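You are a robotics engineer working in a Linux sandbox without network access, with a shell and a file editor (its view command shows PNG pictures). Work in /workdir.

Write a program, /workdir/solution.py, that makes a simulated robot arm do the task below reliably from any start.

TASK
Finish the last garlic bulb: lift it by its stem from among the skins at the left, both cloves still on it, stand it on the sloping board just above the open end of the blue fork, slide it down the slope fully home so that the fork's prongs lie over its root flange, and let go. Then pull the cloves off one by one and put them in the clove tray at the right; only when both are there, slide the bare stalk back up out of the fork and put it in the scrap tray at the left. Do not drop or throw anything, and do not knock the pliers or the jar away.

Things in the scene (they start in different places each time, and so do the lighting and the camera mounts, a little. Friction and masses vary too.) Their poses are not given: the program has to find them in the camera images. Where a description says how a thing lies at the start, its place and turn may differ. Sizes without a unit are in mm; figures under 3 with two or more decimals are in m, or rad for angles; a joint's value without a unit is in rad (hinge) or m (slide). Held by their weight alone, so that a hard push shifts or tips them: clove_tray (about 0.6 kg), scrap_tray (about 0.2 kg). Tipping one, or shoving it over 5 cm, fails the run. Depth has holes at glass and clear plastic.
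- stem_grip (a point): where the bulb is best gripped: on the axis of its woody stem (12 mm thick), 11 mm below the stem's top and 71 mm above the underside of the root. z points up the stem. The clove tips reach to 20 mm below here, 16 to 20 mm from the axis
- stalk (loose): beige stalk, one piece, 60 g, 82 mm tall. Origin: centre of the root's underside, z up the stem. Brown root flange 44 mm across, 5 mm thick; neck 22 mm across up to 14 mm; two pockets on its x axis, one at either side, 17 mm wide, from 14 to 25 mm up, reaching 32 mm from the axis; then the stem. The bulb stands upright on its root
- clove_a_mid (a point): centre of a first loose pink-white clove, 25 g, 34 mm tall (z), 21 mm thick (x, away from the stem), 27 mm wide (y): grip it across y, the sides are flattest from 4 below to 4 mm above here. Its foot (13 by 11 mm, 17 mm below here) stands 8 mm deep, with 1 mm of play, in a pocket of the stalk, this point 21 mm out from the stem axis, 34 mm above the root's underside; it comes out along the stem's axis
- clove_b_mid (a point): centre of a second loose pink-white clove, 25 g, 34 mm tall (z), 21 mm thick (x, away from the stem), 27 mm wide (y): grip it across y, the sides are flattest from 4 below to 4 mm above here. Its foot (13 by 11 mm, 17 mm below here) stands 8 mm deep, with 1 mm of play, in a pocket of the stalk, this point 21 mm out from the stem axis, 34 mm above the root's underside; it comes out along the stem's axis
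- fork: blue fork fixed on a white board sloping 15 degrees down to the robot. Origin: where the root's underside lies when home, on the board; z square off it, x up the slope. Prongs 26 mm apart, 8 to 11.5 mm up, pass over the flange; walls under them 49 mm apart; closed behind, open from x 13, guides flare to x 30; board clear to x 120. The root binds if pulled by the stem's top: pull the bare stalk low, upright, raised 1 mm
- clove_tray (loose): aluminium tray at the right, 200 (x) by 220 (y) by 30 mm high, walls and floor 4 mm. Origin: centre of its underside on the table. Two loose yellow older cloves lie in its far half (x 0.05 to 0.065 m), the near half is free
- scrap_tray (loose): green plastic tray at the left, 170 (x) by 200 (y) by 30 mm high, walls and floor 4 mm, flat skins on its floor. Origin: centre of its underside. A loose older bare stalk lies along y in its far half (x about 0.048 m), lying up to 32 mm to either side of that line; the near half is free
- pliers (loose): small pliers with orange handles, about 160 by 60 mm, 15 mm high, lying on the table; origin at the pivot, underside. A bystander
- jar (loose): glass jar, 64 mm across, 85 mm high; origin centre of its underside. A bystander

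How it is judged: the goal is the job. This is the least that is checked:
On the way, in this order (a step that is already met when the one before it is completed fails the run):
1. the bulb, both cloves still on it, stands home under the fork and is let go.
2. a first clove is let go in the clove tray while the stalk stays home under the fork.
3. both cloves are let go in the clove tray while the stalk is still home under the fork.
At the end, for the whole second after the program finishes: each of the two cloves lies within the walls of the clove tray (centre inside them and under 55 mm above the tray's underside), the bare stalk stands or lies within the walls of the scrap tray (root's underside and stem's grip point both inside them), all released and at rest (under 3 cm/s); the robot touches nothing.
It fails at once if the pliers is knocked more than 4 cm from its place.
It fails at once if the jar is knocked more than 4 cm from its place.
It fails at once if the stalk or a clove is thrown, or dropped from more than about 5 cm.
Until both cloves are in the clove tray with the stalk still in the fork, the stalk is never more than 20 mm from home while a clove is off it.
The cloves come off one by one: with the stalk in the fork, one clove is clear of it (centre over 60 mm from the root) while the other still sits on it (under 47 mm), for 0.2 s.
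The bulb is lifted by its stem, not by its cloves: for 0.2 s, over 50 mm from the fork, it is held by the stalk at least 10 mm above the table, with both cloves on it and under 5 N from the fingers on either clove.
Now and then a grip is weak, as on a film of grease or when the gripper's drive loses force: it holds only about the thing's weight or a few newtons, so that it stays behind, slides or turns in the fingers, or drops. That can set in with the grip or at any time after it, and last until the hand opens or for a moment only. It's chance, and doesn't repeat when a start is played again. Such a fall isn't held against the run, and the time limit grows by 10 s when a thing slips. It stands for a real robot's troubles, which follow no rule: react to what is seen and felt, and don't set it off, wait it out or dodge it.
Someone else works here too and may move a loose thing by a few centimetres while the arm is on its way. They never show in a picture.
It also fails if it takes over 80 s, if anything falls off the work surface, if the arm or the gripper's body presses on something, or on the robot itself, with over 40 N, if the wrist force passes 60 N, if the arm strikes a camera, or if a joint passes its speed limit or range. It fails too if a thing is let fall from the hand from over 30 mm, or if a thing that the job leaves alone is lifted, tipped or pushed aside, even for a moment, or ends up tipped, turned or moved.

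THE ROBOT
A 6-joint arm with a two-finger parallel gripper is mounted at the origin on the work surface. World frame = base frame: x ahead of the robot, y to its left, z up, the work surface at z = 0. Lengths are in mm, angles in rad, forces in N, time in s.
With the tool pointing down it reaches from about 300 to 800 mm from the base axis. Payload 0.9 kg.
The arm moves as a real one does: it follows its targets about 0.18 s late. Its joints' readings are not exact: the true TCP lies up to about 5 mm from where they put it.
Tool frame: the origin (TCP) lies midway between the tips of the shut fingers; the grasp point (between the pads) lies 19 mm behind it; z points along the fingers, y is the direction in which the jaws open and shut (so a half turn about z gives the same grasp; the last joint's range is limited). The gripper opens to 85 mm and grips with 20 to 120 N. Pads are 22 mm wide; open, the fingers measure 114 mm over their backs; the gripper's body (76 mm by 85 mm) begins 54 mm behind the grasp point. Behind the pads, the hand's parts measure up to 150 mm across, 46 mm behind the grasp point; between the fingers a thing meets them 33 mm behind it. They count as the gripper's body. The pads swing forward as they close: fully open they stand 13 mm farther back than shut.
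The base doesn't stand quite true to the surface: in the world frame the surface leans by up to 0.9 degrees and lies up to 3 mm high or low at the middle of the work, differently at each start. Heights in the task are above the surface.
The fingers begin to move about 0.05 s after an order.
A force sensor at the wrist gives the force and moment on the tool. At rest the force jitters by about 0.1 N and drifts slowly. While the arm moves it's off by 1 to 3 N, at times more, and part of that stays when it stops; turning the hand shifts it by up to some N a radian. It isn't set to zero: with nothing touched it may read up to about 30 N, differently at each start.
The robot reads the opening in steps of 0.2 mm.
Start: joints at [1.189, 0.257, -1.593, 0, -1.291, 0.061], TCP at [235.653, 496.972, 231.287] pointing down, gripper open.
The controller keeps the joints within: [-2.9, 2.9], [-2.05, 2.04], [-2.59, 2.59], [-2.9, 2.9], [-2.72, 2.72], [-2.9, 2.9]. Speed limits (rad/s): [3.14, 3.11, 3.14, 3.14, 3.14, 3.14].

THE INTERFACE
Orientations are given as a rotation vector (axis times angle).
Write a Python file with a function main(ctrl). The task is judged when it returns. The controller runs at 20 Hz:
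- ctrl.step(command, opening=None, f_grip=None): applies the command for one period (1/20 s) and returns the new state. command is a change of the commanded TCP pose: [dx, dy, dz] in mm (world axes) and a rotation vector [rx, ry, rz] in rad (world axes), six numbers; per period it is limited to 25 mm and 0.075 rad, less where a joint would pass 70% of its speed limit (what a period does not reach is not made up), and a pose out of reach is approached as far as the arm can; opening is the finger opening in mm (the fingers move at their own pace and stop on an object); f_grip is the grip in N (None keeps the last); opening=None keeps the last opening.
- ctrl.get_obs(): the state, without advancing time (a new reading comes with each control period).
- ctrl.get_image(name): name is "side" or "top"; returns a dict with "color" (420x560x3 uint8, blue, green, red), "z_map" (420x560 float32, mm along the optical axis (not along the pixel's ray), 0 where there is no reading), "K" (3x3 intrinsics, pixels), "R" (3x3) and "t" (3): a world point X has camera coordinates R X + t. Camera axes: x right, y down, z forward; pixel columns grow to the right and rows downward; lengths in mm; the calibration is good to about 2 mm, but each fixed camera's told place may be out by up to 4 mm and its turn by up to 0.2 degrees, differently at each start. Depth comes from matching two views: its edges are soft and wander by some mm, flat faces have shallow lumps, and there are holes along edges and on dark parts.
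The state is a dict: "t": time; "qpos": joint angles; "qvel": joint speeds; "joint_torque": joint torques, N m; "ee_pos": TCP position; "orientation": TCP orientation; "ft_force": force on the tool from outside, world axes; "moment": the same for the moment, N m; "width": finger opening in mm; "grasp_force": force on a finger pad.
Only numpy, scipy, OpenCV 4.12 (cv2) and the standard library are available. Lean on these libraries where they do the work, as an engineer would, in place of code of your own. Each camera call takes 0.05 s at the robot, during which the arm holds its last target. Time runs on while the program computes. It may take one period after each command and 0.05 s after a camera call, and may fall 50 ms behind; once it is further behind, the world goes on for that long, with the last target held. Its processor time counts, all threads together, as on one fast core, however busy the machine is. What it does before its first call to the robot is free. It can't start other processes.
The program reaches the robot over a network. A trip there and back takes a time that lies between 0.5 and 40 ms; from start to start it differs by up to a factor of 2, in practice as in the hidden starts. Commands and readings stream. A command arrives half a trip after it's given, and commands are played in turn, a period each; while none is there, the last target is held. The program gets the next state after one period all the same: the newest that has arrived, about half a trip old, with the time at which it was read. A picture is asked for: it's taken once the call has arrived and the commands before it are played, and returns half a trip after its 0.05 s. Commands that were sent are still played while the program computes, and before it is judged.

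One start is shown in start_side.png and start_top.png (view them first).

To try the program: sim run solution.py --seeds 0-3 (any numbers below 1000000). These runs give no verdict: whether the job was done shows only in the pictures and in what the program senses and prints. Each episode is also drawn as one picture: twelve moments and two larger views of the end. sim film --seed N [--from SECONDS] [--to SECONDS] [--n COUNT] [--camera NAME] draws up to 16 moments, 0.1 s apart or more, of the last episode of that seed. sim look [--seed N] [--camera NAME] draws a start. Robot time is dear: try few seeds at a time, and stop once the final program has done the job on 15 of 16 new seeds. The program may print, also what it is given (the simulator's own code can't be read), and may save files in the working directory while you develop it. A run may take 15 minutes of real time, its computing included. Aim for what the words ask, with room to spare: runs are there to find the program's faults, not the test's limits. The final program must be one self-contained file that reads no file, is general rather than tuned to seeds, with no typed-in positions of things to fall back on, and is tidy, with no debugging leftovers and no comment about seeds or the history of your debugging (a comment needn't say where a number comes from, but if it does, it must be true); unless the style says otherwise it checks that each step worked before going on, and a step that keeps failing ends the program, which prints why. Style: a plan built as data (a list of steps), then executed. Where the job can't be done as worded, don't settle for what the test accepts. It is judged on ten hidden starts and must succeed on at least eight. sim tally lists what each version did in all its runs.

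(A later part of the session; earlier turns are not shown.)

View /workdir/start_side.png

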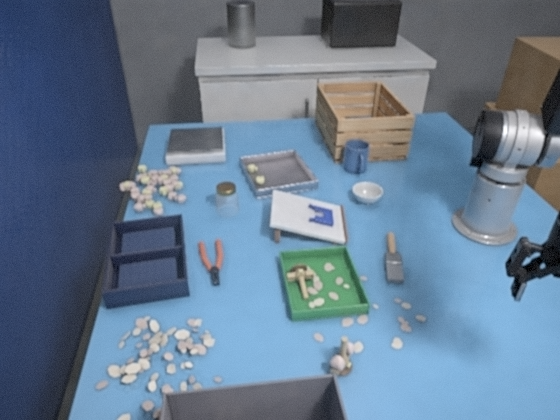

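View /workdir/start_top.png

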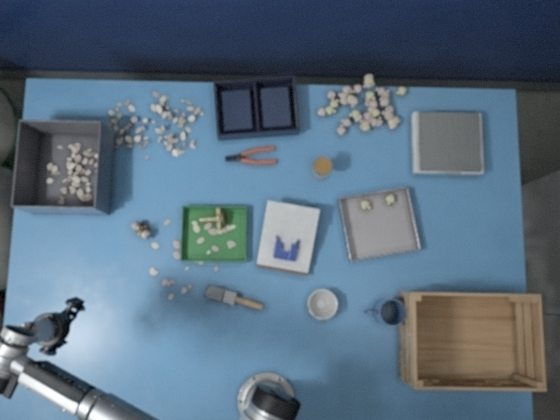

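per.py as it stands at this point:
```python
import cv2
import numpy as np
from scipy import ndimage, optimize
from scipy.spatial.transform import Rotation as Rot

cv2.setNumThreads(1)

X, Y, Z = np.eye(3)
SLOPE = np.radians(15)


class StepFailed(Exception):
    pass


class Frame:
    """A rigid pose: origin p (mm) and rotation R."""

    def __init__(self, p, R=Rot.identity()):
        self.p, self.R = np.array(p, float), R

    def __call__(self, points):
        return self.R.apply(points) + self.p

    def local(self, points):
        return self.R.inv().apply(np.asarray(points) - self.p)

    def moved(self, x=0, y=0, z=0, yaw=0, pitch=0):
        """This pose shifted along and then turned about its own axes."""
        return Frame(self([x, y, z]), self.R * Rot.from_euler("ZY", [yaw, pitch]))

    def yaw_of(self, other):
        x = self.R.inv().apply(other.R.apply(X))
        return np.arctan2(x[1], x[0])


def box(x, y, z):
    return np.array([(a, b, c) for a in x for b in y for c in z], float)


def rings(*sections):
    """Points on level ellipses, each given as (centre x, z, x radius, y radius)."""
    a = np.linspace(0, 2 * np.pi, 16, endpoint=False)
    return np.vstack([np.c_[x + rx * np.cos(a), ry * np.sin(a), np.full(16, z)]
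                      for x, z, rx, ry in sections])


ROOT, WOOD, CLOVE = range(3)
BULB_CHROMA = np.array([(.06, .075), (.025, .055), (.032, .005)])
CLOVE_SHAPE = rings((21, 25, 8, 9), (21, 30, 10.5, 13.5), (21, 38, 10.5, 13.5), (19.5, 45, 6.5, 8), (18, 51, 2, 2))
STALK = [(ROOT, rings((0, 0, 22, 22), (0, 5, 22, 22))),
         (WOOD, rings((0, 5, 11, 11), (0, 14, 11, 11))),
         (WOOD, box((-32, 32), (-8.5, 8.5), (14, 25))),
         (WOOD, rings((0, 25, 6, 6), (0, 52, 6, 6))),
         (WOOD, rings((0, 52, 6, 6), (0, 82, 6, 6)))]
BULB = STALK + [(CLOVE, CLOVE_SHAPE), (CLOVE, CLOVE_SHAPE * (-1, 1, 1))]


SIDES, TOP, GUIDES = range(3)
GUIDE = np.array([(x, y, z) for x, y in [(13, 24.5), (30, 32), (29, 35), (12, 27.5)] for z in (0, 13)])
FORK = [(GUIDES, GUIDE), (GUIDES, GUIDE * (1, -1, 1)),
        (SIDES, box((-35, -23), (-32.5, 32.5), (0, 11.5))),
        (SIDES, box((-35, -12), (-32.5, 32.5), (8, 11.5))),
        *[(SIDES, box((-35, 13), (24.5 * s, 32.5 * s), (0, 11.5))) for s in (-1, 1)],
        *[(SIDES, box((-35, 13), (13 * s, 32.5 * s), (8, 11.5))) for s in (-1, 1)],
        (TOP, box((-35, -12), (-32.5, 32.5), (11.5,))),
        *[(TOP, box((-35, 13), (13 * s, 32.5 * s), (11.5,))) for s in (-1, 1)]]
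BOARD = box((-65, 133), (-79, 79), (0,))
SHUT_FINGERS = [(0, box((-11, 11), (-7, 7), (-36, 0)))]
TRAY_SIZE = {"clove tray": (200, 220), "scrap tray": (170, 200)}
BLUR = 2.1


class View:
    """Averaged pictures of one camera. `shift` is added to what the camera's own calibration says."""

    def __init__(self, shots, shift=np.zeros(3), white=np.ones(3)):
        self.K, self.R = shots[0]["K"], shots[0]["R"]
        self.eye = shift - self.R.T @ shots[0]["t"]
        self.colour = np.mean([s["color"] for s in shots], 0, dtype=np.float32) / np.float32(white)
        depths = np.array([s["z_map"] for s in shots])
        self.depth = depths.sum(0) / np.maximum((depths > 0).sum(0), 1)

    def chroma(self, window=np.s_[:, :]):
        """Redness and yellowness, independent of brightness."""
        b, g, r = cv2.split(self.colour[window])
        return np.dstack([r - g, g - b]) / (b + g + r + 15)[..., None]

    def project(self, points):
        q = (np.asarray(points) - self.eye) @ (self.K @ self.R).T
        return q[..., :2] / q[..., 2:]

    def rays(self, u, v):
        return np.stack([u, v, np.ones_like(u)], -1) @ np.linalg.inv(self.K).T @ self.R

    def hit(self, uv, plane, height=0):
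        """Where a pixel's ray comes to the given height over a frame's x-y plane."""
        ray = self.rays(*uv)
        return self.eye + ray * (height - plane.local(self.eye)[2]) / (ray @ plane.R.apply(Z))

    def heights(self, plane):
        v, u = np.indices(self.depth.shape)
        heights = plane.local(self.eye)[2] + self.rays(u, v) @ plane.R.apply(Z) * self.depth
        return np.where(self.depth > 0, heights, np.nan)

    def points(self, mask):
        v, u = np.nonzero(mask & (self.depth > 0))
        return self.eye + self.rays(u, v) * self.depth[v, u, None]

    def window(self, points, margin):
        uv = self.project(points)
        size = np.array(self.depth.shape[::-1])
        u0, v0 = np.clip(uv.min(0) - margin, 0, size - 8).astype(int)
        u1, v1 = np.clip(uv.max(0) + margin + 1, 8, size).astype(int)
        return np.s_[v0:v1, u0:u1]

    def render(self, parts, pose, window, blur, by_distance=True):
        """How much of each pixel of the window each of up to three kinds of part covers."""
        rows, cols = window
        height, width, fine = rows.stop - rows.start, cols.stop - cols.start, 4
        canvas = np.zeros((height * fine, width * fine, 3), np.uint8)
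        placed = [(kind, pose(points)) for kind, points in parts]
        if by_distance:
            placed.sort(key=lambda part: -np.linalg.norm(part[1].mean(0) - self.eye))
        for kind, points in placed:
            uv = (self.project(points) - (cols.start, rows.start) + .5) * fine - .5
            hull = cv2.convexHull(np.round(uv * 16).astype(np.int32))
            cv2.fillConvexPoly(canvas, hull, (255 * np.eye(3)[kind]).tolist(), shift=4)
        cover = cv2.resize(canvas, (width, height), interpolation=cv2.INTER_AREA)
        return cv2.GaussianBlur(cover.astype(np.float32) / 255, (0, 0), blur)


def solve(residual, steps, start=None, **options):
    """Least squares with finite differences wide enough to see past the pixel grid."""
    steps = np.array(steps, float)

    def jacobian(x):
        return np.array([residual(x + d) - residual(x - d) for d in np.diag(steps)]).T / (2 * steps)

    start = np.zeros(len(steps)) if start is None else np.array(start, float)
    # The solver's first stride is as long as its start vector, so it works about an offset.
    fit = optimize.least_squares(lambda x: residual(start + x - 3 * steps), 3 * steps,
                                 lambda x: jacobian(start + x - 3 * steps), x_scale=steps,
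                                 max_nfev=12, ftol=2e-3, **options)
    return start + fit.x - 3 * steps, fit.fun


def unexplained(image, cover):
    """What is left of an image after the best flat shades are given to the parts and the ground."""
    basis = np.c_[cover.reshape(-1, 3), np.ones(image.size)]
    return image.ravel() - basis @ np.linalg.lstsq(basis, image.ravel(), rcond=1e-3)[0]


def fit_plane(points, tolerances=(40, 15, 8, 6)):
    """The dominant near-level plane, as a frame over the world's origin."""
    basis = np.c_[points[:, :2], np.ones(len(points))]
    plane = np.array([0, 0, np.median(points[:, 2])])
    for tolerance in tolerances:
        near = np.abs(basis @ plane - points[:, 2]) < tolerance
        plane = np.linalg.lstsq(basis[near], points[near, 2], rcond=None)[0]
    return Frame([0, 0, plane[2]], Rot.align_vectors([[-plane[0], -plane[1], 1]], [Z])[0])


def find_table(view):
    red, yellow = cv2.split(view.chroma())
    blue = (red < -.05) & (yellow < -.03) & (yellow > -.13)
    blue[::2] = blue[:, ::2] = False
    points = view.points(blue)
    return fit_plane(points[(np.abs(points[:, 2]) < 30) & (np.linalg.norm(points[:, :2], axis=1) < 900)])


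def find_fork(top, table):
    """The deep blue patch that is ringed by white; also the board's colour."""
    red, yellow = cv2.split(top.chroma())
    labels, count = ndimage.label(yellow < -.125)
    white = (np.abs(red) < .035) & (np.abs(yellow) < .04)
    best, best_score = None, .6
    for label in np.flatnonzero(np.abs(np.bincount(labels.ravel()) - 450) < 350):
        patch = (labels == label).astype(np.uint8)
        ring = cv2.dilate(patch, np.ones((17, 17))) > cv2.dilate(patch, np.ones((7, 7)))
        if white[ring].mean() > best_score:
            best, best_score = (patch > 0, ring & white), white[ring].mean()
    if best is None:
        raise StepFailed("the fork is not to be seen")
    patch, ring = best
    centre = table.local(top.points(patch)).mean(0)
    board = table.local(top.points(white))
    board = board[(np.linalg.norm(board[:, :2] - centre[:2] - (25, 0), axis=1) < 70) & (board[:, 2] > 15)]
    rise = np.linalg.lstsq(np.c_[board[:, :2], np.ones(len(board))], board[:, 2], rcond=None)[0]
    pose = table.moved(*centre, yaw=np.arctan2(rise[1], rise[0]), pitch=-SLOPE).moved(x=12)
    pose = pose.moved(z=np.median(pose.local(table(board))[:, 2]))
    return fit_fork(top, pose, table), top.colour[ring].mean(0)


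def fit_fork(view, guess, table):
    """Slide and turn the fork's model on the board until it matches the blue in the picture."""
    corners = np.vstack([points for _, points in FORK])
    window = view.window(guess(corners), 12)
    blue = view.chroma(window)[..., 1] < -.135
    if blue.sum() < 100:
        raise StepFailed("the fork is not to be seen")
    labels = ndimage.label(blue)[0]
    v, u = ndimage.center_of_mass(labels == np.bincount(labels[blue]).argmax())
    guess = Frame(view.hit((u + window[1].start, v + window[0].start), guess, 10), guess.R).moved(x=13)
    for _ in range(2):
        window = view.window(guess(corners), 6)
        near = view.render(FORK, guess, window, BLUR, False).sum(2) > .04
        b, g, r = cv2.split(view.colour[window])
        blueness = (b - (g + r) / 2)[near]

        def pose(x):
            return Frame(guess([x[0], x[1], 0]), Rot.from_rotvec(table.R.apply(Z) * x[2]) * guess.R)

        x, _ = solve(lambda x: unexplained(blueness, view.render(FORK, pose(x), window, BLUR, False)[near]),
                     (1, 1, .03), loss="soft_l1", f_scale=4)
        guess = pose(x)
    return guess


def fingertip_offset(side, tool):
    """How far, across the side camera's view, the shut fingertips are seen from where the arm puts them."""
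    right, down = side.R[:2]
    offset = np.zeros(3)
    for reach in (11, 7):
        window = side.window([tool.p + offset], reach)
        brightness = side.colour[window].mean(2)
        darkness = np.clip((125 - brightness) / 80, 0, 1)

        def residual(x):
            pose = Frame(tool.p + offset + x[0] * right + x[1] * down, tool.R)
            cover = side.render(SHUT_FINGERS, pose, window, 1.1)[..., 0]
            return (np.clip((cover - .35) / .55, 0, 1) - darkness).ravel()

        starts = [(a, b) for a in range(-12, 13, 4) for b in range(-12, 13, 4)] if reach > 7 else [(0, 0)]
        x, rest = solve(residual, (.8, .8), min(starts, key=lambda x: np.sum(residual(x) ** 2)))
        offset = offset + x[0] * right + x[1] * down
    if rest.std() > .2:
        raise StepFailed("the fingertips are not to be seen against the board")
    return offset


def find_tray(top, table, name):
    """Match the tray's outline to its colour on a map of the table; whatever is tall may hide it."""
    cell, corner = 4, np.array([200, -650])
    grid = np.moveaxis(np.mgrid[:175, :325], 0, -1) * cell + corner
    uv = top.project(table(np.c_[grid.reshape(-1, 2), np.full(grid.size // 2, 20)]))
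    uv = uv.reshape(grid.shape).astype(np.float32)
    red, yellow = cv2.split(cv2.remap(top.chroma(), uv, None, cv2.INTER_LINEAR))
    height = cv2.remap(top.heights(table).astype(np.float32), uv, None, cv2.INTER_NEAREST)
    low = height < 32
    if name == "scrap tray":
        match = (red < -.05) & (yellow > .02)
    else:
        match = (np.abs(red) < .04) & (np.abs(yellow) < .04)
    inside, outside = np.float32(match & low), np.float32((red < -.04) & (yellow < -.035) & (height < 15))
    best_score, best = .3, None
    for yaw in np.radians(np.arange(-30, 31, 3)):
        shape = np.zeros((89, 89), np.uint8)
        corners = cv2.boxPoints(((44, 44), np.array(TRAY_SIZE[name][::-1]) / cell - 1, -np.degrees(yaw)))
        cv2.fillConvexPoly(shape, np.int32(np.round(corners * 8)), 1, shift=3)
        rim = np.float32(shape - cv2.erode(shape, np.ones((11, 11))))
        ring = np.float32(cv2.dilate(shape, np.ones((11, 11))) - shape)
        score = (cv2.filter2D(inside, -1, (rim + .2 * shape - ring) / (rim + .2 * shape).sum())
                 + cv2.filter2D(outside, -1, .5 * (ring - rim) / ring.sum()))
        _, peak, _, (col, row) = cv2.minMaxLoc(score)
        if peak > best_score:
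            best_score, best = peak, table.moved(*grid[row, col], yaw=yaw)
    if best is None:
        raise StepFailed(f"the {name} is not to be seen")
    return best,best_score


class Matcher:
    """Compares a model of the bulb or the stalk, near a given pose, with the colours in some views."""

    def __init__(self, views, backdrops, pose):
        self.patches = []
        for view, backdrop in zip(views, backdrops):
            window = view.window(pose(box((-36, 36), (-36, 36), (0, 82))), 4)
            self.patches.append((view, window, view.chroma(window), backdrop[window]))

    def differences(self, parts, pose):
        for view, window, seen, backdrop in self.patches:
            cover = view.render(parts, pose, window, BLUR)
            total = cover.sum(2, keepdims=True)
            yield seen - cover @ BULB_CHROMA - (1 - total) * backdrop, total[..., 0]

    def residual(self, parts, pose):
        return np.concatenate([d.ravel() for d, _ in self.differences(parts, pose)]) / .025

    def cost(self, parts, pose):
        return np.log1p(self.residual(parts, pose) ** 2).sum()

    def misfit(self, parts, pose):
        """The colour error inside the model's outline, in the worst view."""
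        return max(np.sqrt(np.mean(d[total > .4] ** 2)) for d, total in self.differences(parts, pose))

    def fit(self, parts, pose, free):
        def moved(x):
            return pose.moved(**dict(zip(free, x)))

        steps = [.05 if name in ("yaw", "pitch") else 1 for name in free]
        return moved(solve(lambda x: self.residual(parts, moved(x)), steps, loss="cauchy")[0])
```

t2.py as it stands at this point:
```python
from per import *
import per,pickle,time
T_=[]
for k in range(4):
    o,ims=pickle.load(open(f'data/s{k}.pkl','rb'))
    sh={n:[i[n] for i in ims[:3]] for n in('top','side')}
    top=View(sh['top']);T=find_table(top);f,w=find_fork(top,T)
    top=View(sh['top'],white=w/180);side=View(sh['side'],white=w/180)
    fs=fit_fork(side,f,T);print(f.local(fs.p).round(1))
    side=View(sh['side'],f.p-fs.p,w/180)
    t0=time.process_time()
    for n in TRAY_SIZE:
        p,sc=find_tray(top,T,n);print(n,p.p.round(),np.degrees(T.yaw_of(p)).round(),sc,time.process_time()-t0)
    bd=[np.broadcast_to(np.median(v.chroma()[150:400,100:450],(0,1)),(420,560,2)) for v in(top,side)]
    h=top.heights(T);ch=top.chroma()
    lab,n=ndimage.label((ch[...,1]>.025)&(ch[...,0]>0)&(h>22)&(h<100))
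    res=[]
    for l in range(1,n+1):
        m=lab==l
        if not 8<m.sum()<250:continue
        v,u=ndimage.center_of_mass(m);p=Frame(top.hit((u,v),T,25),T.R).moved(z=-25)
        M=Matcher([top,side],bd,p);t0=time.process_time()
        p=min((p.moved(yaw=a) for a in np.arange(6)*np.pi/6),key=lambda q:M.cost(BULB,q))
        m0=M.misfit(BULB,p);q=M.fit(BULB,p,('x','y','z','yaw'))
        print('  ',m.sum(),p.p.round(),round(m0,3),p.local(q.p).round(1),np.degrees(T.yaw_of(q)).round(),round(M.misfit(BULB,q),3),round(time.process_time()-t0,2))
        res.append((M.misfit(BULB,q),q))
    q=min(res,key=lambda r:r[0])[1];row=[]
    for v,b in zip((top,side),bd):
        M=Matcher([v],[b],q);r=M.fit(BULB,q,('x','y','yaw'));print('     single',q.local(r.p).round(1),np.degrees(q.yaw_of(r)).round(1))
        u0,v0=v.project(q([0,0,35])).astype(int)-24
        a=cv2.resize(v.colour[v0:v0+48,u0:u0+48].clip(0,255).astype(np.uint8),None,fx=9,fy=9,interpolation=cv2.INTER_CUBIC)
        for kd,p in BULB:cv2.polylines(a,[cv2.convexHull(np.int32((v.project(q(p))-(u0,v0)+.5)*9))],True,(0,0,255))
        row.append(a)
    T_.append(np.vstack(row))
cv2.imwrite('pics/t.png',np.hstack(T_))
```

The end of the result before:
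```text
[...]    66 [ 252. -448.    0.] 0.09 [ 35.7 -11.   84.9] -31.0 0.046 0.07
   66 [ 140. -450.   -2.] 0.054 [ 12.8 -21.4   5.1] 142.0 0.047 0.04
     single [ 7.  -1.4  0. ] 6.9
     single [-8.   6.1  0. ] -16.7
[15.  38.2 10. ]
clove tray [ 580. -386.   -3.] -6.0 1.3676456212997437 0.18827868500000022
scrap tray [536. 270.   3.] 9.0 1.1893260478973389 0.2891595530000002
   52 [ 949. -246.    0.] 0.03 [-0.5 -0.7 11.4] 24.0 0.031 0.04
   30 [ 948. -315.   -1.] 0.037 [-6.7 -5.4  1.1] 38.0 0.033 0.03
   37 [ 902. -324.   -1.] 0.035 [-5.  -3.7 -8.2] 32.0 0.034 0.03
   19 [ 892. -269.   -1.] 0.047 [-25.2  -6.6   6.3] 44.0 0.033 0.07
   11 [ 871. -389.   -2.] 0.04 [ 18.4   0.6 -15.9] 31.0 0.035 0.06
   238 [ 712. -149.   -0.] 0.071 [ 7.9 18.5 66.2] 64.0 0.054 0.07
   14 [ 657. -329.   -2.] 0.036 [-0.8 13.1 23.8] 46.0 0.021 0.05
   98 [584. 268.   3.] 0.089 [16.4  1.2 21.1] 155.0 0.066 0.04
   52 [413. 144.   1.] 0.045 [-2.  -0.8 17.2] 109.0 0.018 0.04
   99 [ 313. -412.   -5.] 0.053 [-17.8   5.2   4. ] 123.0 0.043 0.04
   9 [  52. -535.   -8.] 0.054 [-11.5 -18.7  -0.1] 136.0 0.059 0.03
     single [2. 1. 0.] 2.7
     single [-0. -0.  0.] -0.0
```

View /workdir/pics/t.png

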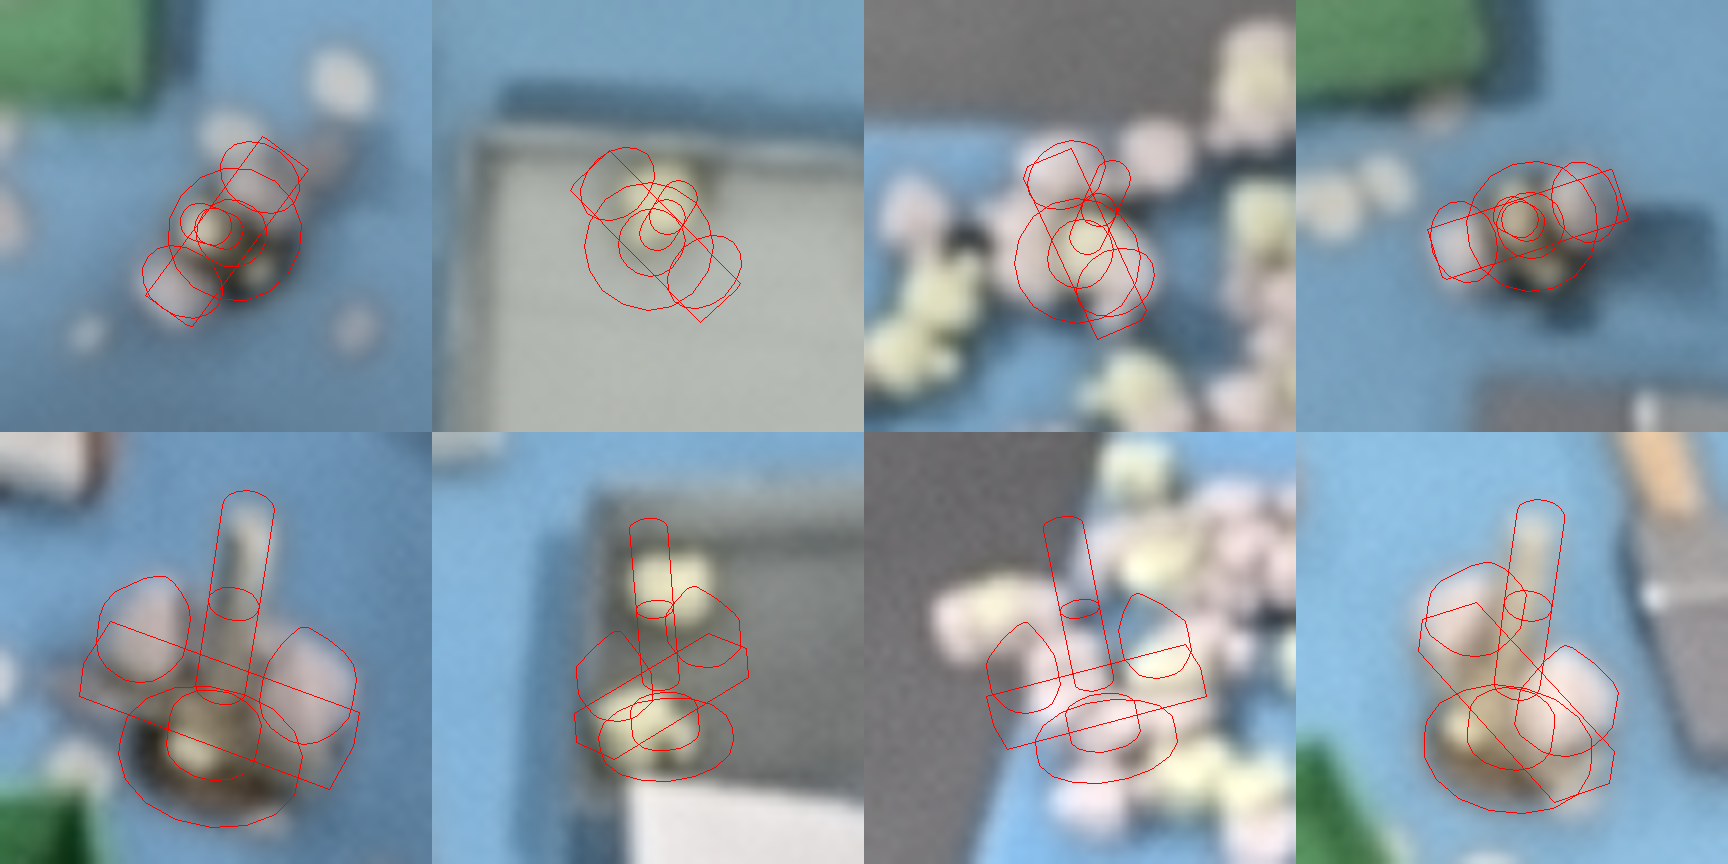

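```bash
cd /workdir; sed -i 's/guess, 10), guess.R).moved(x=13)/guess, 10), guess.R).moved(x=13, z=-10)/' per.py; sed -i 's/^        M=Matcher(\[top,side\],bd,p);t0/        if p.p[1]<0:continue\n&/; s/^        res.append/        u,v=side.project(q([0,0,70])).round().astype(int);print("       stem h",np.nanmax(side.heights(T)[v-2:v+3,u-2:u+3]).round())\n&/' t2.py; python3 t2.py
```

View /workdir/pics/t.png

```text
[-3.7  0.5  0. ]
clove tray [ 536. -310.    0.] -0.0 1.3587130308151245 0.1432914409999999
scrap tray [556. 330.   7.] -3.0 1.1991113424301147 0.24679667999999988
   88 [601. 315.   7.] 0.079 [-11.5  12.4   4.7] -34.0 0.065 0.05
       stem h 22.0
   43 [424. 206.   5.] 0.022 [-0.7 -1.6  5.2] 144.0 0.019 0.03
       stem h 72.0
     single [-2.8 -1.3 -0. ] 0.7
     single [0.3 0.6 0. ] 2.5
[ 4.2 -7.5  0. ]
clove tray [ 580. -250.   -3.] -6.0 1.3427056074142456 0.174587445
scrap tray [580. 218.  -2.] -9.0 1.1824495792388916 0.27794805499999997
   41 [629. 197.  -2.] 0.098 [-14.9  17.3   4.5] -34.0 0.075 0.05
       stem h 15.0
   65 [385. 284.   1.] 0.031 [-1.8  2.   2.3] 54.0 0.023 0.03
       stem h 73.0
     single [ 1.2 -0.6  0. ] -5.2
     single [-0.9  0.5  0. ] 2.3
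[ 6.5 14.2  0. ]
clove tray [ 620. -306.    6.] -6.0 1.3846651315689087 0.14111193899999996
scrap tray [572. 302.   6.] -9.0 1.2221972942352295 0.24480390899999982
   75 [620. 283.   7.] 0.084 [-10.9  12.4  13. ] -23.0 0.071 0.04
       stem h 5.0
   27 [418. 245.   4.] 0.032 [-3.4 -2.2  6.1] 13.0 0.017 0.04
       stem h 64.0
     single [0. 0. 0.] -0.0
     single [-0.2 -0.9 -0. ] -5.8
[2.6 8.5 0. ]
clove tray [ 580. -386.   -3.] -6.0 1.3676456212997437 0.19849830199999996
scrap tray [536. 270.   3.] 9.0 1.1893260478973389 0.2987777290000002
   98 [584. 268.   3.] 0.078 [-11.3   9.7   4.9] -32.0 0.063 0.04
       stem h 21.0
   52 [413. 144.   1.] 0.017 [ 1.  -0.5  5. ] 112.0 0.017 0.03
       stem h 65.0
     single [-0.1 -0.1 -0. ] -0.1
     single [0.  0.1 0. ] -0.0
```

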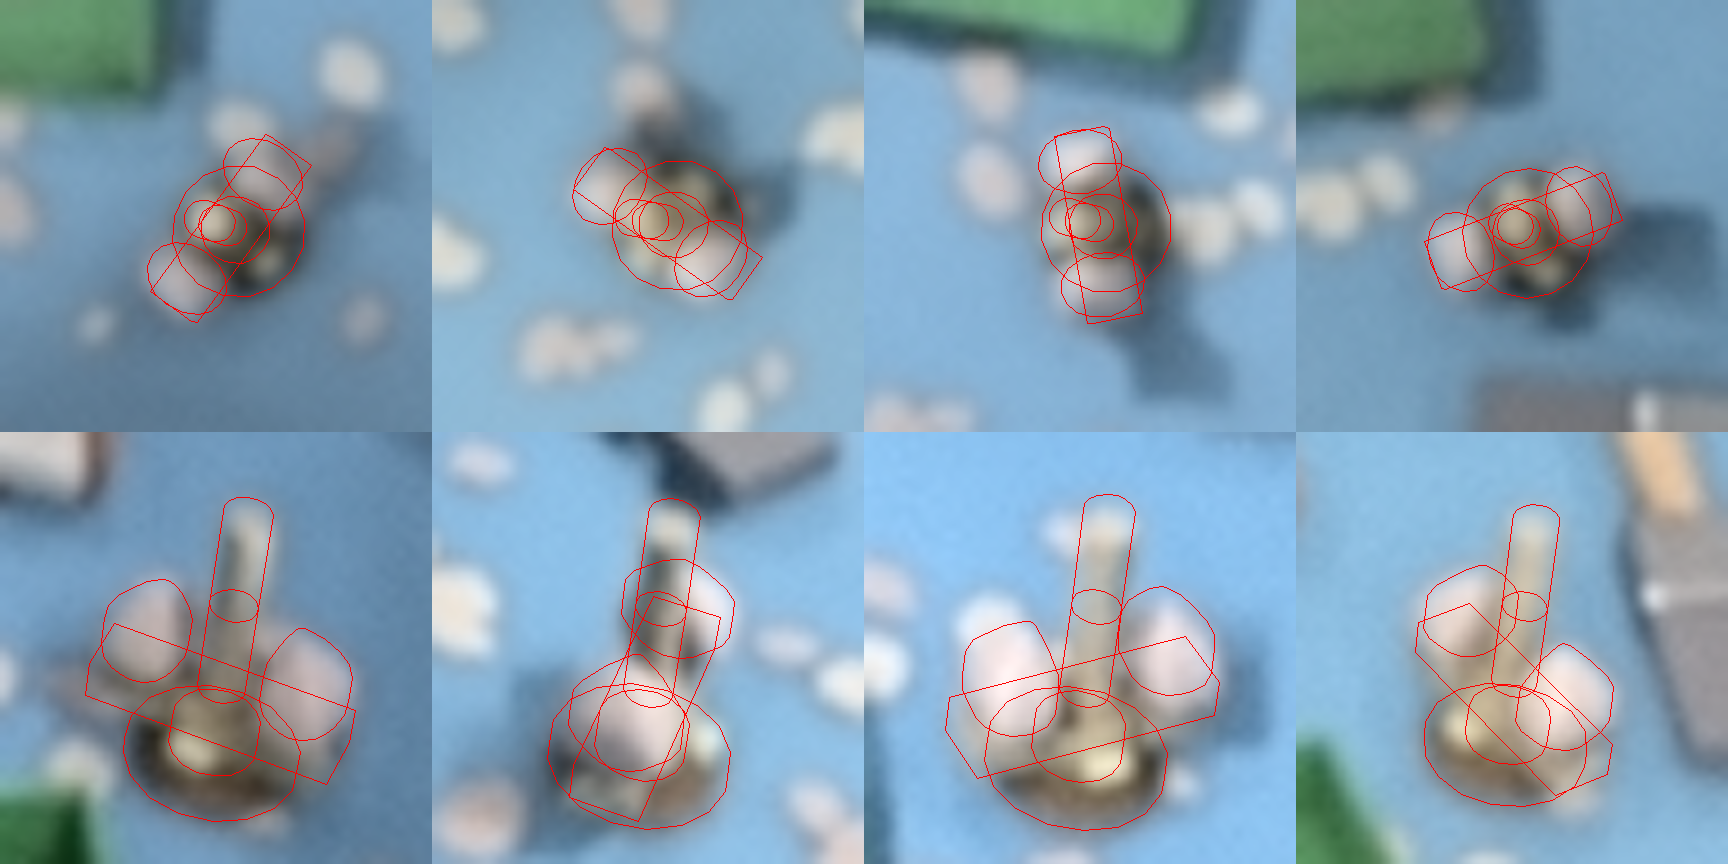

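```bash
cd /workdir; python3 - <<'E'
s=open('per.py').read()
a=s.index("            self.patches.append");b=s.index("    def residual(self, parts")
s=s[:a]+'''            light = view.colour[window].sum(2, keepdims=True) + 15
            self.patches.append((view, window, light, view.chroma(window) * light, backdrop[window]))

    def differences(self, parts, pose):
        """The cameras smear colour more than brightness, so bright parts tint their neighbours."""
        for view, window, light, seen, backdrop in self.patches:
            cover = view.render(parts, pose, window, .8)
            total = cover.sum(2, keepdims=True)
            expected = cv2.GaussianBlur(light * (cover @ BULB_CHROMA + (1 - total) * backdrop), (0, 0), 1.8)
            yield (seen - expected) / light.mean(), total[..., 0]

'''+s[b:]
s=s.replace("np.array([(.06, .075), (.025, .055), (.032, .005)])","np.array([(.09, .11), (.03, .065), (.035, .0)])")
open('per.py','w').write(s)
E
python3 t2.py | grep -v tray
```

View /workdir/pics/t.png

```text
[-3.7  0.5  0. ]
   88 [601. 315.   7.] 0.06 [-9.8 11.   8.3] -28.0 0.055 0.07
       stem h 10.0
   43 [424. 206.   5.] 0.023 [-1.  -0.7  3.7] 143.0 0.022 0.03
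       stem h 72.0
     single [-2.1 -1.5  0. ] 0.5
     single [ 0.1  0.1 -0. ] -0.0
[ 4.2 -7.5  0. ]
   41 [629. 197.  -2.] 0.064 [-13.   17.3   7.8] -29.0 0.056 0.06
       stem h 13.0
   65 [385. 284.   1.] 0.029 [-1.6  1.2 -0.1] 54.0 0.026 0.04
       stem h 73.0
     single [ 1.6 -1.   0. ] -5.4
     single [-1.9  0.2  0. ] 1.0
[ 6.5 14.2  0. ]
   75 [620. 283.   7.] 0.063 [-9.4 11.8 14.2] -22.0 0.061 0.05
       stem h 9.0
   27 [418. 245.   4.] 0.035 [-4.3 -2.7  4.6] 13.0 0.021 0.05
       stem h 64.0
     single [-0.6  0.3  0. ] 2.3
     single [ 0. -0.  0.] -0.0
[2.6 8.5 0. ]
   98 [584. 268.   3.] 0.065 [-10.6   9.5   7.6] -23.0 0.057 0.06
       stem h 17.0
   52 [413. 144.   1.] 0.022 [0.1 0.9 3. ] 110.0 0.021 0.05
       stem h 65.0
     single [0.4 0.3 0. ] 1.7
     single [-0. -0. -0.] -0.2
```

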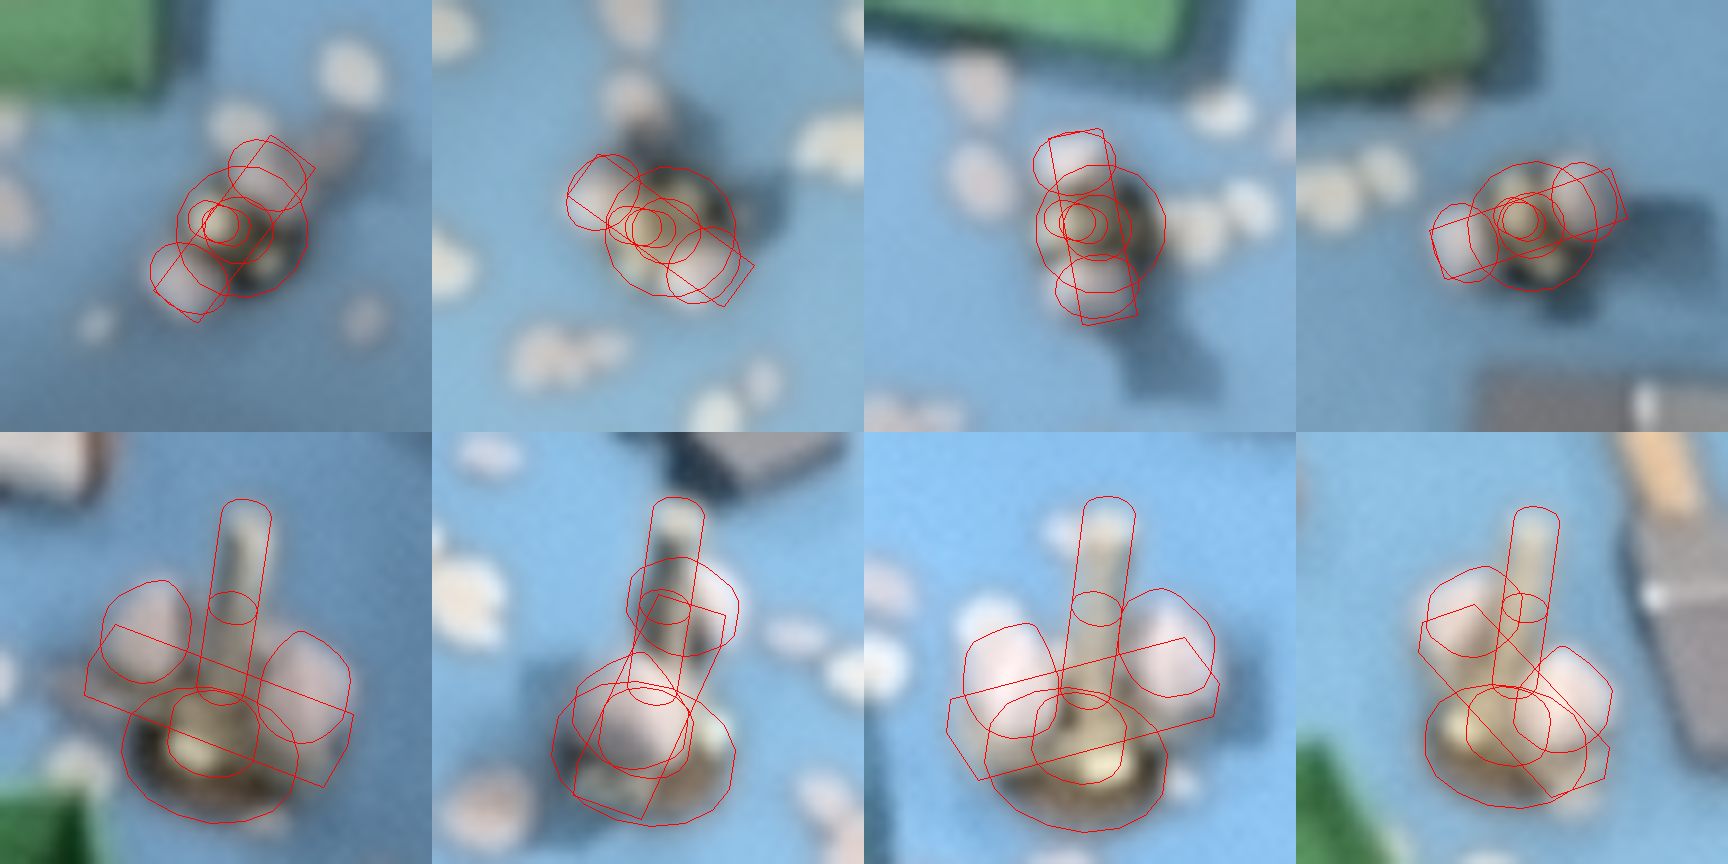

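```bash
cd /workdir; sed -i 's/return best,best_score/return best/; s/(-7, 7), (-36, 0)/(-7, 7), (0, 36)/' per.py
cat > job.py <<'E'


# ------------------------------------------------------------------ motion

PERIOD = .05
FLIP = Rot.from_euler("x", np.pi)


class Slipped(StepFailed):
    pass


class Arm:
    """Moves the hand. A hand pose has its origin at the TCP, z back up the fingers and y across the jaws."""

    def __init__(self, ctrl):
        self.ctrl = ctrl
        self.state = ctrl.get_obs()
        self.target = self.pose
        self.zero = self.state["ft_force"]
        self.opening, self.grip = 85, 20
        self.held_width = None

    @property
    def pose(self):
        return Frame(self.state["ee_pos"], Rot.from_rotvec(self.state["orientation"]) * FLIP)

    @property
    def force(self):
        return self.state["ft_force"] - self.zero

    def step(self, target=None):
        target = target or self.target
        change = np.r_[target.p - self.target.p, (target.R * self.target.R.inv()).as_rotvec()]
        self.state, self.target = self.ctrl.step(change, self.opening, self.grip), target
        if self.held_width and self.state["width"] < .6 * self.held_width:
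            self.held_width = None
            raise Slipped("it slipped out of the fingers")

    def settle(self):
        """Wait for the hand to stand still, and take the wrist force there as zero."""
        for count in range(14):
            before = self.state
            self.step()
            if count >= 2 and np.linalg.norm(self.state["ee_pos"] - before["ee_pos"]) < .2:
                break
        self.zero = (self.state["ft_force"] + before["ft_force"]) / 2

    def move(self, *goals, speed=380, limit=None, settle=True):
        """Go through the goals with rounded corners; back off and fail if the wrist force passes the limit."""
        start = last = self.target
        legs, end = [], 0
        for goal in goals:
            shift, turn = goal.p - last.p, (goal.R * last.R.inv()).as_rotvec()
            length = np.linalg.norm(shift)
            time = max(1.5 * length / speed, 1.5 * np.linalg.norm(turn) / 1.2, np.sqrt(6 * length / 1500), .2)
            begin = end - .4 * min(time, legs[-1][1]) if legs else 0
            legs.append((begin, time, shift, turn))
            last, end = goal, begin + time
        for now in np.arange(1, np.ceil(end / PERIOD) + 1) * PERIOD:
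            p, R = start.p, start.R
            for begin, time, shift, turn in legs:
                s = np.clip((now - begin) / time, 0, 1)
                s = s * s * (3 - 2 * s)
                p, R = p + s * shift, Rot.from_rotvec(s * turn) * R
            self.step(Frame(p, R))
            if limit and np.linalg.norm(self.force) > limit:
                self.step(Frame(self.pose.p + 4 * self.force / np.linalg.norm(self.force), self.target.R))
                self.settle()
                raise StepFailed("the hand met something on its way")
        if settle:
            self.settle()
            if np.linalg.norm(self.pose.p - last.p) > 3:
                # The controller drops what a period does not reach.
                self.target = self.pose
                self.move(last, settle=False)
                self.settle()

    def touch(self, down, reach, speed):
        """Advance until the wrist feels a surface, ease off it, and return where the TCP was stopped."""
        for _ in range(int(reach / speed / PERIOD) + 4):
            self.step(Frame(self.target.p + down * speed * PERIOD, self.target.R))
            if -self.force @ down > 3:
                break
        else:
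            raise StepFailed("no surface was felt")
        stops = [self.pose.p]
        self.step(Frame(stops[0] - 2 * down, self.target.R))
        for _ in range(3):
            self.step()
            stops.append(self.pose.p)
        return max(stops, key=lambda p: p @ down)

    def fingers(self, opening):
        """Open or close until the fingers stop."""
        self.opening = opening
        for count in range(40):
            before = self.state["width"]
            self.step()
            if count >= 3 and abs(self.state["width"] - before) < .3:
                break

    def grasp(self, width, grip):
        self.grip = grip
        self.fingers(0)
        self.step()
        found = self.state["width"]
        if not width[0] < found < width[1]:
            raise StepFailed(f"the fingers stopped at {found:.1f} mm")
        self.held_width = found

    def release(self, opening):
        self.held_width, self.grip = None, 20
        self.fingers(opening)


# ------------------------------------------------------------------ the job

STEM_GRIP, LOW_GRIP, CLOVE_GRIP = 55, 34, 23    # the TCP's height over the root
STEM_WIDTH, CLOVE_WIDTH = (9, 16), (20, 32)
ENTRY = 58                                      # the root clears the guides here, up the slope from home
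CLEARANCE = 1.3                                 # of the 3 mm between the flange and the prongs
TRAVEL = 150                                    # the TCP's height over the table between stations


class Job:
    def __init__(self, ctrl):
        self.ctrl, self.arm = ctrl, Arm(ctrl)
        self.shift = {"top": np.zeros(3), "side": np.zeros(3)}
        self.white = np.ones(3)

    def shots(self, camera, count):
        return [self.ctrl.get_image(camera) for _ in range(count)]

    def view(self, camera, count=1):
        return View(self.shots(camera, count), self.shift[camera], self.white)

    def matcher(self, pose, cameras=("side",)):
        return Matcher([self.view(c) for c in cameras], [self.backdrop[c] for c in cameras], pose)

    def above(self, pose, height=TRAVEL):
        """The same pose, moved straight up to at least the given height over the table."""
        return Frame(pose.p + Z * max(0, height - self.table.local(pose.p)[2]), pose.R)

    def survey(self):
        """Find the table and the fork, as far as the uncorrected cameras tell."""
        top, side = self.shots("top", 3), self.shots("side", 2)
        self.table = find_table(View(top))
        self.fork, board_colour = find_fork(View(top), self.table)
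        self.white = board_colour / 180
        self.first = {"top": View(top, white=self.white), "side": View(side, white=self.white)}
        self.seen_fork = {"top": self.fork, "side": fit_fork(self.first["side"], self.fork, self.table)}
        self.backdrop = {c: backdrop(v, self.seen_fork[c]) for c, v in self.first.items()}
        log("fork",self.fork.p,np.degrees(self.table.yaw_of(self.fork)),self.fork.local(self.seen_fork["side"].p))

    def calibrate(self):
        """Touch the board and look at the fingertips there, which ties both cameras to the arm."""
        arm, side = self.arm, self.first["side"]
        spot = self.seen_fork["top"].moved(75, 25)
        arm.opening = 0
        arm.move(self.above(spot.moved(z=60), 135), spot.moved(z=18))
        contact = arm.touch(-spot.R.apply(Z), 36, 12)
        board = Frame(contact, spot.R)
        arm.move(board.moved(z=8))
        offset = fingertip_offset(View(self.shots("side", 2), white=self.white), arm.pose)
        ray = self.seen_fork["side"].p - side.eye
        eye = side.eye - offset
        normal = board.R.apply(Z)
        self.fork = Frame(eye + ray * ((contact - eye) @ normal) / (ray @ normal), spot.R)
        top_shift = self.fork.p - self.seen_fork["top"].p
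        log("calib",spot.local(contact),offset,top_shift)
        if np.linalg.norm(top_shift) > 25:
            raise StepFailed("the cameras and the arm disagree about the fork")
        self.shift = {"side": -offset, "top": top_shift}
        self.table = Frame(self.table.p + top_shift, self.table.R)
        PROBE(self)

    def find_bulb(self):
        """Find the upright bulb, on the table or on the board."""
        views = [self.view("top", 2), self.view("side", 2)]
        self.bulb = find_bulb(views, [self.backdrop["top"], self.backdrop["side"]], self.table, self.fork)
        log("bulb",self.bulb.p,np.degrees(self.table.yaw_of(self.bulb)))

    def grasp_bulb(self):
        """Grip the stem with the jaws square to the line of the cloves, so that they miss both."""
        arm, bulb = self.arm, self.bulb
        arm.opening = 45
        arm.move(self.above(arm.target, 125), bulb.moved(z=125))
        matcher = self.matcher(bulb)
        now = matcher.fit(BULB, bulb, ("x", "y", "yaw"))
        log("relook",bulb.local(now.p),np.degrees(bulb.yaw_of(now)),matcher.misfit(BULB, now))
        if np.linalg.norm(now.p - bulb.p) > 7 or matcher.misfit(BULB, now) > .04:
            raise StepFailed("the bulb has been moved")
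        arm.move(bulb.moved(z=STEM_GRIP), speed=130, limit=10)
        arm.grasp(STEM_WIDTH, 60)
        arm.move(bulb.moved(z=STEM_GRIP + 25), speed=100)
        self.bulb_in_hand()

    def bulb_in_hand(self):
        hang = self.arm.pose.moved(z=-STEM_GRIP)
        matcher = self.matcher(hang)
        seen = matcher.fit(BULB[:4]+BULB[5:], hang, ("x", "z", "pitch"))
        log("in hand",self.arm.state['width'],hang.local(seen.p),np.degrees((hang.R.inv()*seen.R).as_rotvec()),matcher.misfit(BULB[:4]+BULB[5:], seen))

    def stand_bulb(self):
        arm, entry = self.arm, self.fork.moved(ENTRY, z=STEM_GRIP)
        arm.move(self.above(arm.target), self.above(entry.moved(z=40)), entry.moved(z=7), speed=300)
        self.bulb_in_hand()
        self.grip_height = self.fork.local(arm.touch(-self.fork.R.apply(Z), 16, 7))[2]
        log("grip height",self.grip_height)

    def slide(self, goal, height, lateral):
        """Carry the root along the slope to x = goal or until it is stopped, yielding sideways to the fork.

        The arm sticks by a millimetre or so, so the height and the lateral place are held by feedback.
        """
        arm, fork = self.arm, self.fork
        command = fork.local(arm.target.p)
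        way = np.sign(goal - command[0])
        rate = 0
        for count in range(200):
            x, y, z = fork.local(arm.pose.p)
            force = fork.R.inv().apply(arm.force)
            TRACE.append(np.r_[x,y,z-height,force,command])
            if count > 8 and -way * force[0] > 6:
                break
            if way * (x - goal) > -1.5:
                break
            push = force - np.clip(force, -2, 2)
            lateral += np.clip(.1 * push[1], -.4, .4)
            if rate:
                height += np.clip(.03 * push[2], -.1, .1)
            if rate or abs(z - height) < .6 and count > 3 or count > 16:
                rate = min(rate + 6, 30 if x > 42 or way > 0 and x > 10 else 20 if x > 10 else 10)
            command += (way * rate * PERIOD, .14 * (lateral - y), .14 * (height - z))
            if way * (command[0] - goal) > 3:
                command[0] = goal + 3 * way
            arm.step(Frame(fork(command), arm.target.R))
        arm.step(Frame(fork([x - way, command[1], command[2]]), arm.target.R))
        log("slide",count,x,y,z-height,force)
        return x, y

    def slide_home(self):
        arm = self.arm
        x, y = self.slide(-10, self.grip_height + CLEARANCE, 0)
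        if x > 7:
            raise StepFailed("the root jams short of home")
        arm.step(); arm.step()
        arm.release(40)
        self.home = self.fork.moved(0, y)
        arm.move(self.home.moved(z=120), speed=200)
        self.look_at_stalk(BULB)

    def look_at_stalk(self, parts):
        matcher = self.matcher(self.home)
        seen = matcher.fit(parts, self.home, ("x", "y", "yaw"))
        log("stalk",self.fork.local(seen.p),np.degrees(self.fork.yaw_of(seen)),matcher.misfit(parts,seen),[round(matcher.cost(p,seen)) for p in (BULB,BULB[:-1],STALK+BULB[-1:],STALK)])
        self.stalk = self.home.moved(self.home.local(seen.p)[0], yaw=self.home.yaw_of(seen))

    def pull_clove(self, side):
        """Grip a clove with the hand leaning away from the stem, and pull it off along the stem."""
        arm = self.arm
        grip = self.stalk.moved(21.5 * side, z=34, pitch=side * np.radians(10)).moved(z=CLOVE_GRIP - 34)
        up = self.stalk.R.apply(Z)

        def raised(height):
            return Frame(grip.p + height * up, grip.R)

        arm.opening = 46
        arm.move(self.above(arm.target, 140), raised(85), raised(35))
        arm.move(grip, speed=100, limit=10)
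        arm.grasp(CLOVE_WIDTH, 30)
        log("clove",arm.state['width'],arm.force,grip.local(arm.pose.p))
        arm.move(raised(16), speed=35, limit=20, settle=False)
        arm.move(raised(75), speed=200, settle=False)
        log("pulled",arm.state['width'],arm.force)

    def go_over(self, name, x, y, height):
        """Go over a spot in a tray, and look again from there in case the tray has been moved."""
        tray = find_tray(self.view("top"), self.table, name)
        self.arm.move(self.above(self.arm.target, 135), tray.moved(x, y, 135), tray.moved(x, y, height), speed=330)
        now = find_tray(self.view("top"), self.table, name)
        log(name,tray.p,tray.local(now.p),np.degrees(tray.yaw_of(now)))
        return now.moved(x, y)

    def place_clove(self, y):
        arm = self.arm
        spot = self.go_over("clove tray", -48, y, 65)
        arm.move(spot.moved(z=16), speed=110, limit=8)
        log("place",arm.state['width'],arm.force)
        arm.release(42)
        arm.move(spot.moved(z=70), speed=200, settle=False)

    def pull_stalk(self):
        arm = self.arm
        arm.opening = 36
        arm.move(self.above(arm.target, 150), self.stalk.moved(z=120))
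        self.look_at_stalk(STALK)
        grip = Frame(self.stalk([0, 0, LOW_GRIP]), self.fork.R)
        arm.move(grip, speed=130, limit=10)
        arm.grasp(STEM_WIDTH, 60)
        log("stalk grip",arm.state['width'],arm.force)
        _, y, z = self.fork.local(arm.pose.p)
        x, _ = self.slide(ENTRY - 6, z + CLEARANCE, y)
        if x < 42:
            raise StepFailed("the root binds in the fork")
        arm.move(arm.target.moved(z=45), speed=200, settle=False)

    def place_stalk(self):
        arm = self.arm
        spot = self.go_over("scrap tray", -36, 0, LOW_GRIP + 55)
        arm.move(spot.moved(z=LOW_GRIP + 4 + 9), speed=110, limit=8)
        c=arm.touch(-Z, 20, 10)
        log("stood",spot.local(c))
        arm.release(40)
        arm.move(spot.moved(z=130), speed=200)
        self.view("side");self.view("top")


TRACE=[]
def PROBE(job): pass
def log(*a): print(f"{J.arm.state['t']:.1f}",*[np.round(x,3 if np.abs(x).max()<.1 else 1) if not isinstance(x,str) else x for x in a])

def main(ctrl):
    global J
    J=job=Job(ctrl)
    job.survey();job.calibrate();job.find_bulb();job.grasp_bulb();job.stand_bulb();job.slide_home()
    job.pull_clove(1);job.place_clove(-42);job.pull_clove(-1);job.place_clove(42);job.pull_stalk();job.place_stalk()
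E
cat >> per.py <<'E'


def backdrop(view, fork):
    """What the view would show with no bulb in it: the board with its fork, and the table all round."""
    chroma = view.chroma()
    board = np.zeros(view.depth.shape, np.uint8)
    cv2.fillConvexPoly(board, cv2.convexHull(np.int32(view.project(fork(BOARD)))), 1)
    table = np.median(chroma[view.window(fork(box((-200, 200), (-400, 400), (0,))), 0)], (0, 1))
    return np.where(cv2.dilate(board, np.ones((9, 9)))[..., None], chroma, table)


def support(point, table, fork):
    """The surface under a point, as a frame there."""
    x, y, _ = fork.local(point)
    on_board = BOARD[0, 0] < x < BOARD[-1, 0] and BOARD[0, 1] < y < BOARD[-1, 1]
    return fork.moved(x, y) if on_board else table.moved(*table.local(point)[:2])


def find_bulb(views, backdrops, table, fork):
    """Try the bulb's model on each raised beige spot within reach, at the left or on the board."""
    top, side = views
    red, yellow = cv2.split(top.chroma())
    height, side_height = top.heights(table), side.heights(table)
    labels, count = ndimage.label((yellow > .022) & (red > 0) & (height > 20) & (height < 150))
    best_misfit, best = .04, None
    for label in np.flatnonzero(np.abs(np.bincount(labels.ravel()) - 100) < 95):
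        spot = labels == label
        centre = top.points(spot).mean(0)
        if fork.local(centre)[1] < BOARD[0, 1] or not 280 < np.linalg.norm(centre[:2]) < 820:
            continue
        ground = support(centre, table, fork)
        guess = Frame(top.hit(ndimage.center_of_mass(spot)[::-1], ground, 25), ground.R).moved(z=-25)
        stem = side_height[side.window([guess([0, 0, 68])], 6)]
        if np.sum(stem > table.local(guess.p)[2] + 48) < 5:
            continue
        matcher = Matcher(views, backdrops, guess)
        guess = min((guess.moved(yaw=yaw) for yaw in np.arange(6) * np.pi / 6), key=lambda p: matcher.cost(BULB, p))
        pose = matcher.fit(BULB, guess, ("x", "y", "z", "yaw"))
        log("cand",pose.p,guess.local(pose.p),matcher.misfit(BULB, pose))
        if matcher.misfit(BULB, pose) < best_misfit:
            best_misfit, best = matcher.misfit(BULB, pose), pose.moved(z=-ground.local(pose.p)[2])
    if best is None:
        raise StepFailed("no upright bulb is to be seen")
    return best if abs(fork.yaw_of(best)) < np.pi / 2 else best.moved(yaw=np.pi)
E
cat > devtail.py <<'E'

import pickle,os,traceback
_main=main
class Rec:
    def __init__(s,c): s.c=c;s.ims=[];s.log=[]
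    def step(s,*a):
        o=s.c.step(*a);s.log.append(o);return o
    def get_obs(s): return s.c.get_obs()
    def get_image(s,n):
        i=s.c.get_image(n);s.ims.append((n,s.log[-1] if s.log else None,i));return i
def main(ctrl):
    r=Rec(ctrl)
    try:_main(r)
    except Exception:traceback.print_exc(file=__import__('sys').stdout)
    d='runs/%d'%(abs(r.ims[0][2]['t'][0])*1000);os.makedirs(d,exist_ok=True);print(d)
    pickle.dump((r.log,TRACE),open(d+'/log.pkl','wb'))
    for k,(n,o,i) in enumerate(r.ims):pickle.dump((n,o,dict(i,z_map=i['z_map'].astype(np.float16))),open(f'{d}/{k:03d}.pkl','wb'))
E
cat > probe.py <<'E'

def PROBE(job):
    a,f=job.arm,job.fork
    a.move(f.moved(2,0,25),f.moved(2,0,5));o=[]
    for d in (Y,-Y,-X):
        o.append(f.local(a.touch(f.R.apply(d),15,6)));a.move(f.moved(2,0,5))
    log("PROBE",*o,"centre",(o[0][1]+o[1][1])/2,"back",o[2][0]-11)
    a.move(f.moved(40,0,40),f.moved(75,25,20))
E
cat per.py job.py probe.py devtail.py > dev.py; sim run dev.py --seeds 0
```

```text
seed 0: ran (7.57 s, 0.07 s of it while the program computed)
  peaks (forces smoothed over 0.04 s; joint_speed as a share of its limit): {'wrist_N': 28.03, 'joint_speed': 0.24}
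  printed:
    0.0 fork [484.   18.5  39.3] -11.0 [-3.7  0.8  0. ]
    Traceback (most recent call last):
      File "/workdir/dev.py", line 699, in main
        try:_main(r)
            ~~~~~^^^
      File "/workdir/dev.py", line 677, in main
        job.survey();job.calibrate();job.find_bulb();job.grasp_bulb();job.stand_bulb();job.slide_home()
                     ~~~~~~~~~~~~~^^
      File "/workdir/dev.py", line 515, in calibrate
        offset = fingertip_offset(View(self.shots("side", 2), white=self.white), arm.pose)
      File "/workdir/dev.py", line 238, in fingertip_offset
        raise StepFailed("the fingertips are not to be seen against the board")
    program.StepFailed: the fingertips are not to be seen against the board
    runs/19608
seed 0 drawn, picture: /workdir/pics/film_7_0.png
1 run
```

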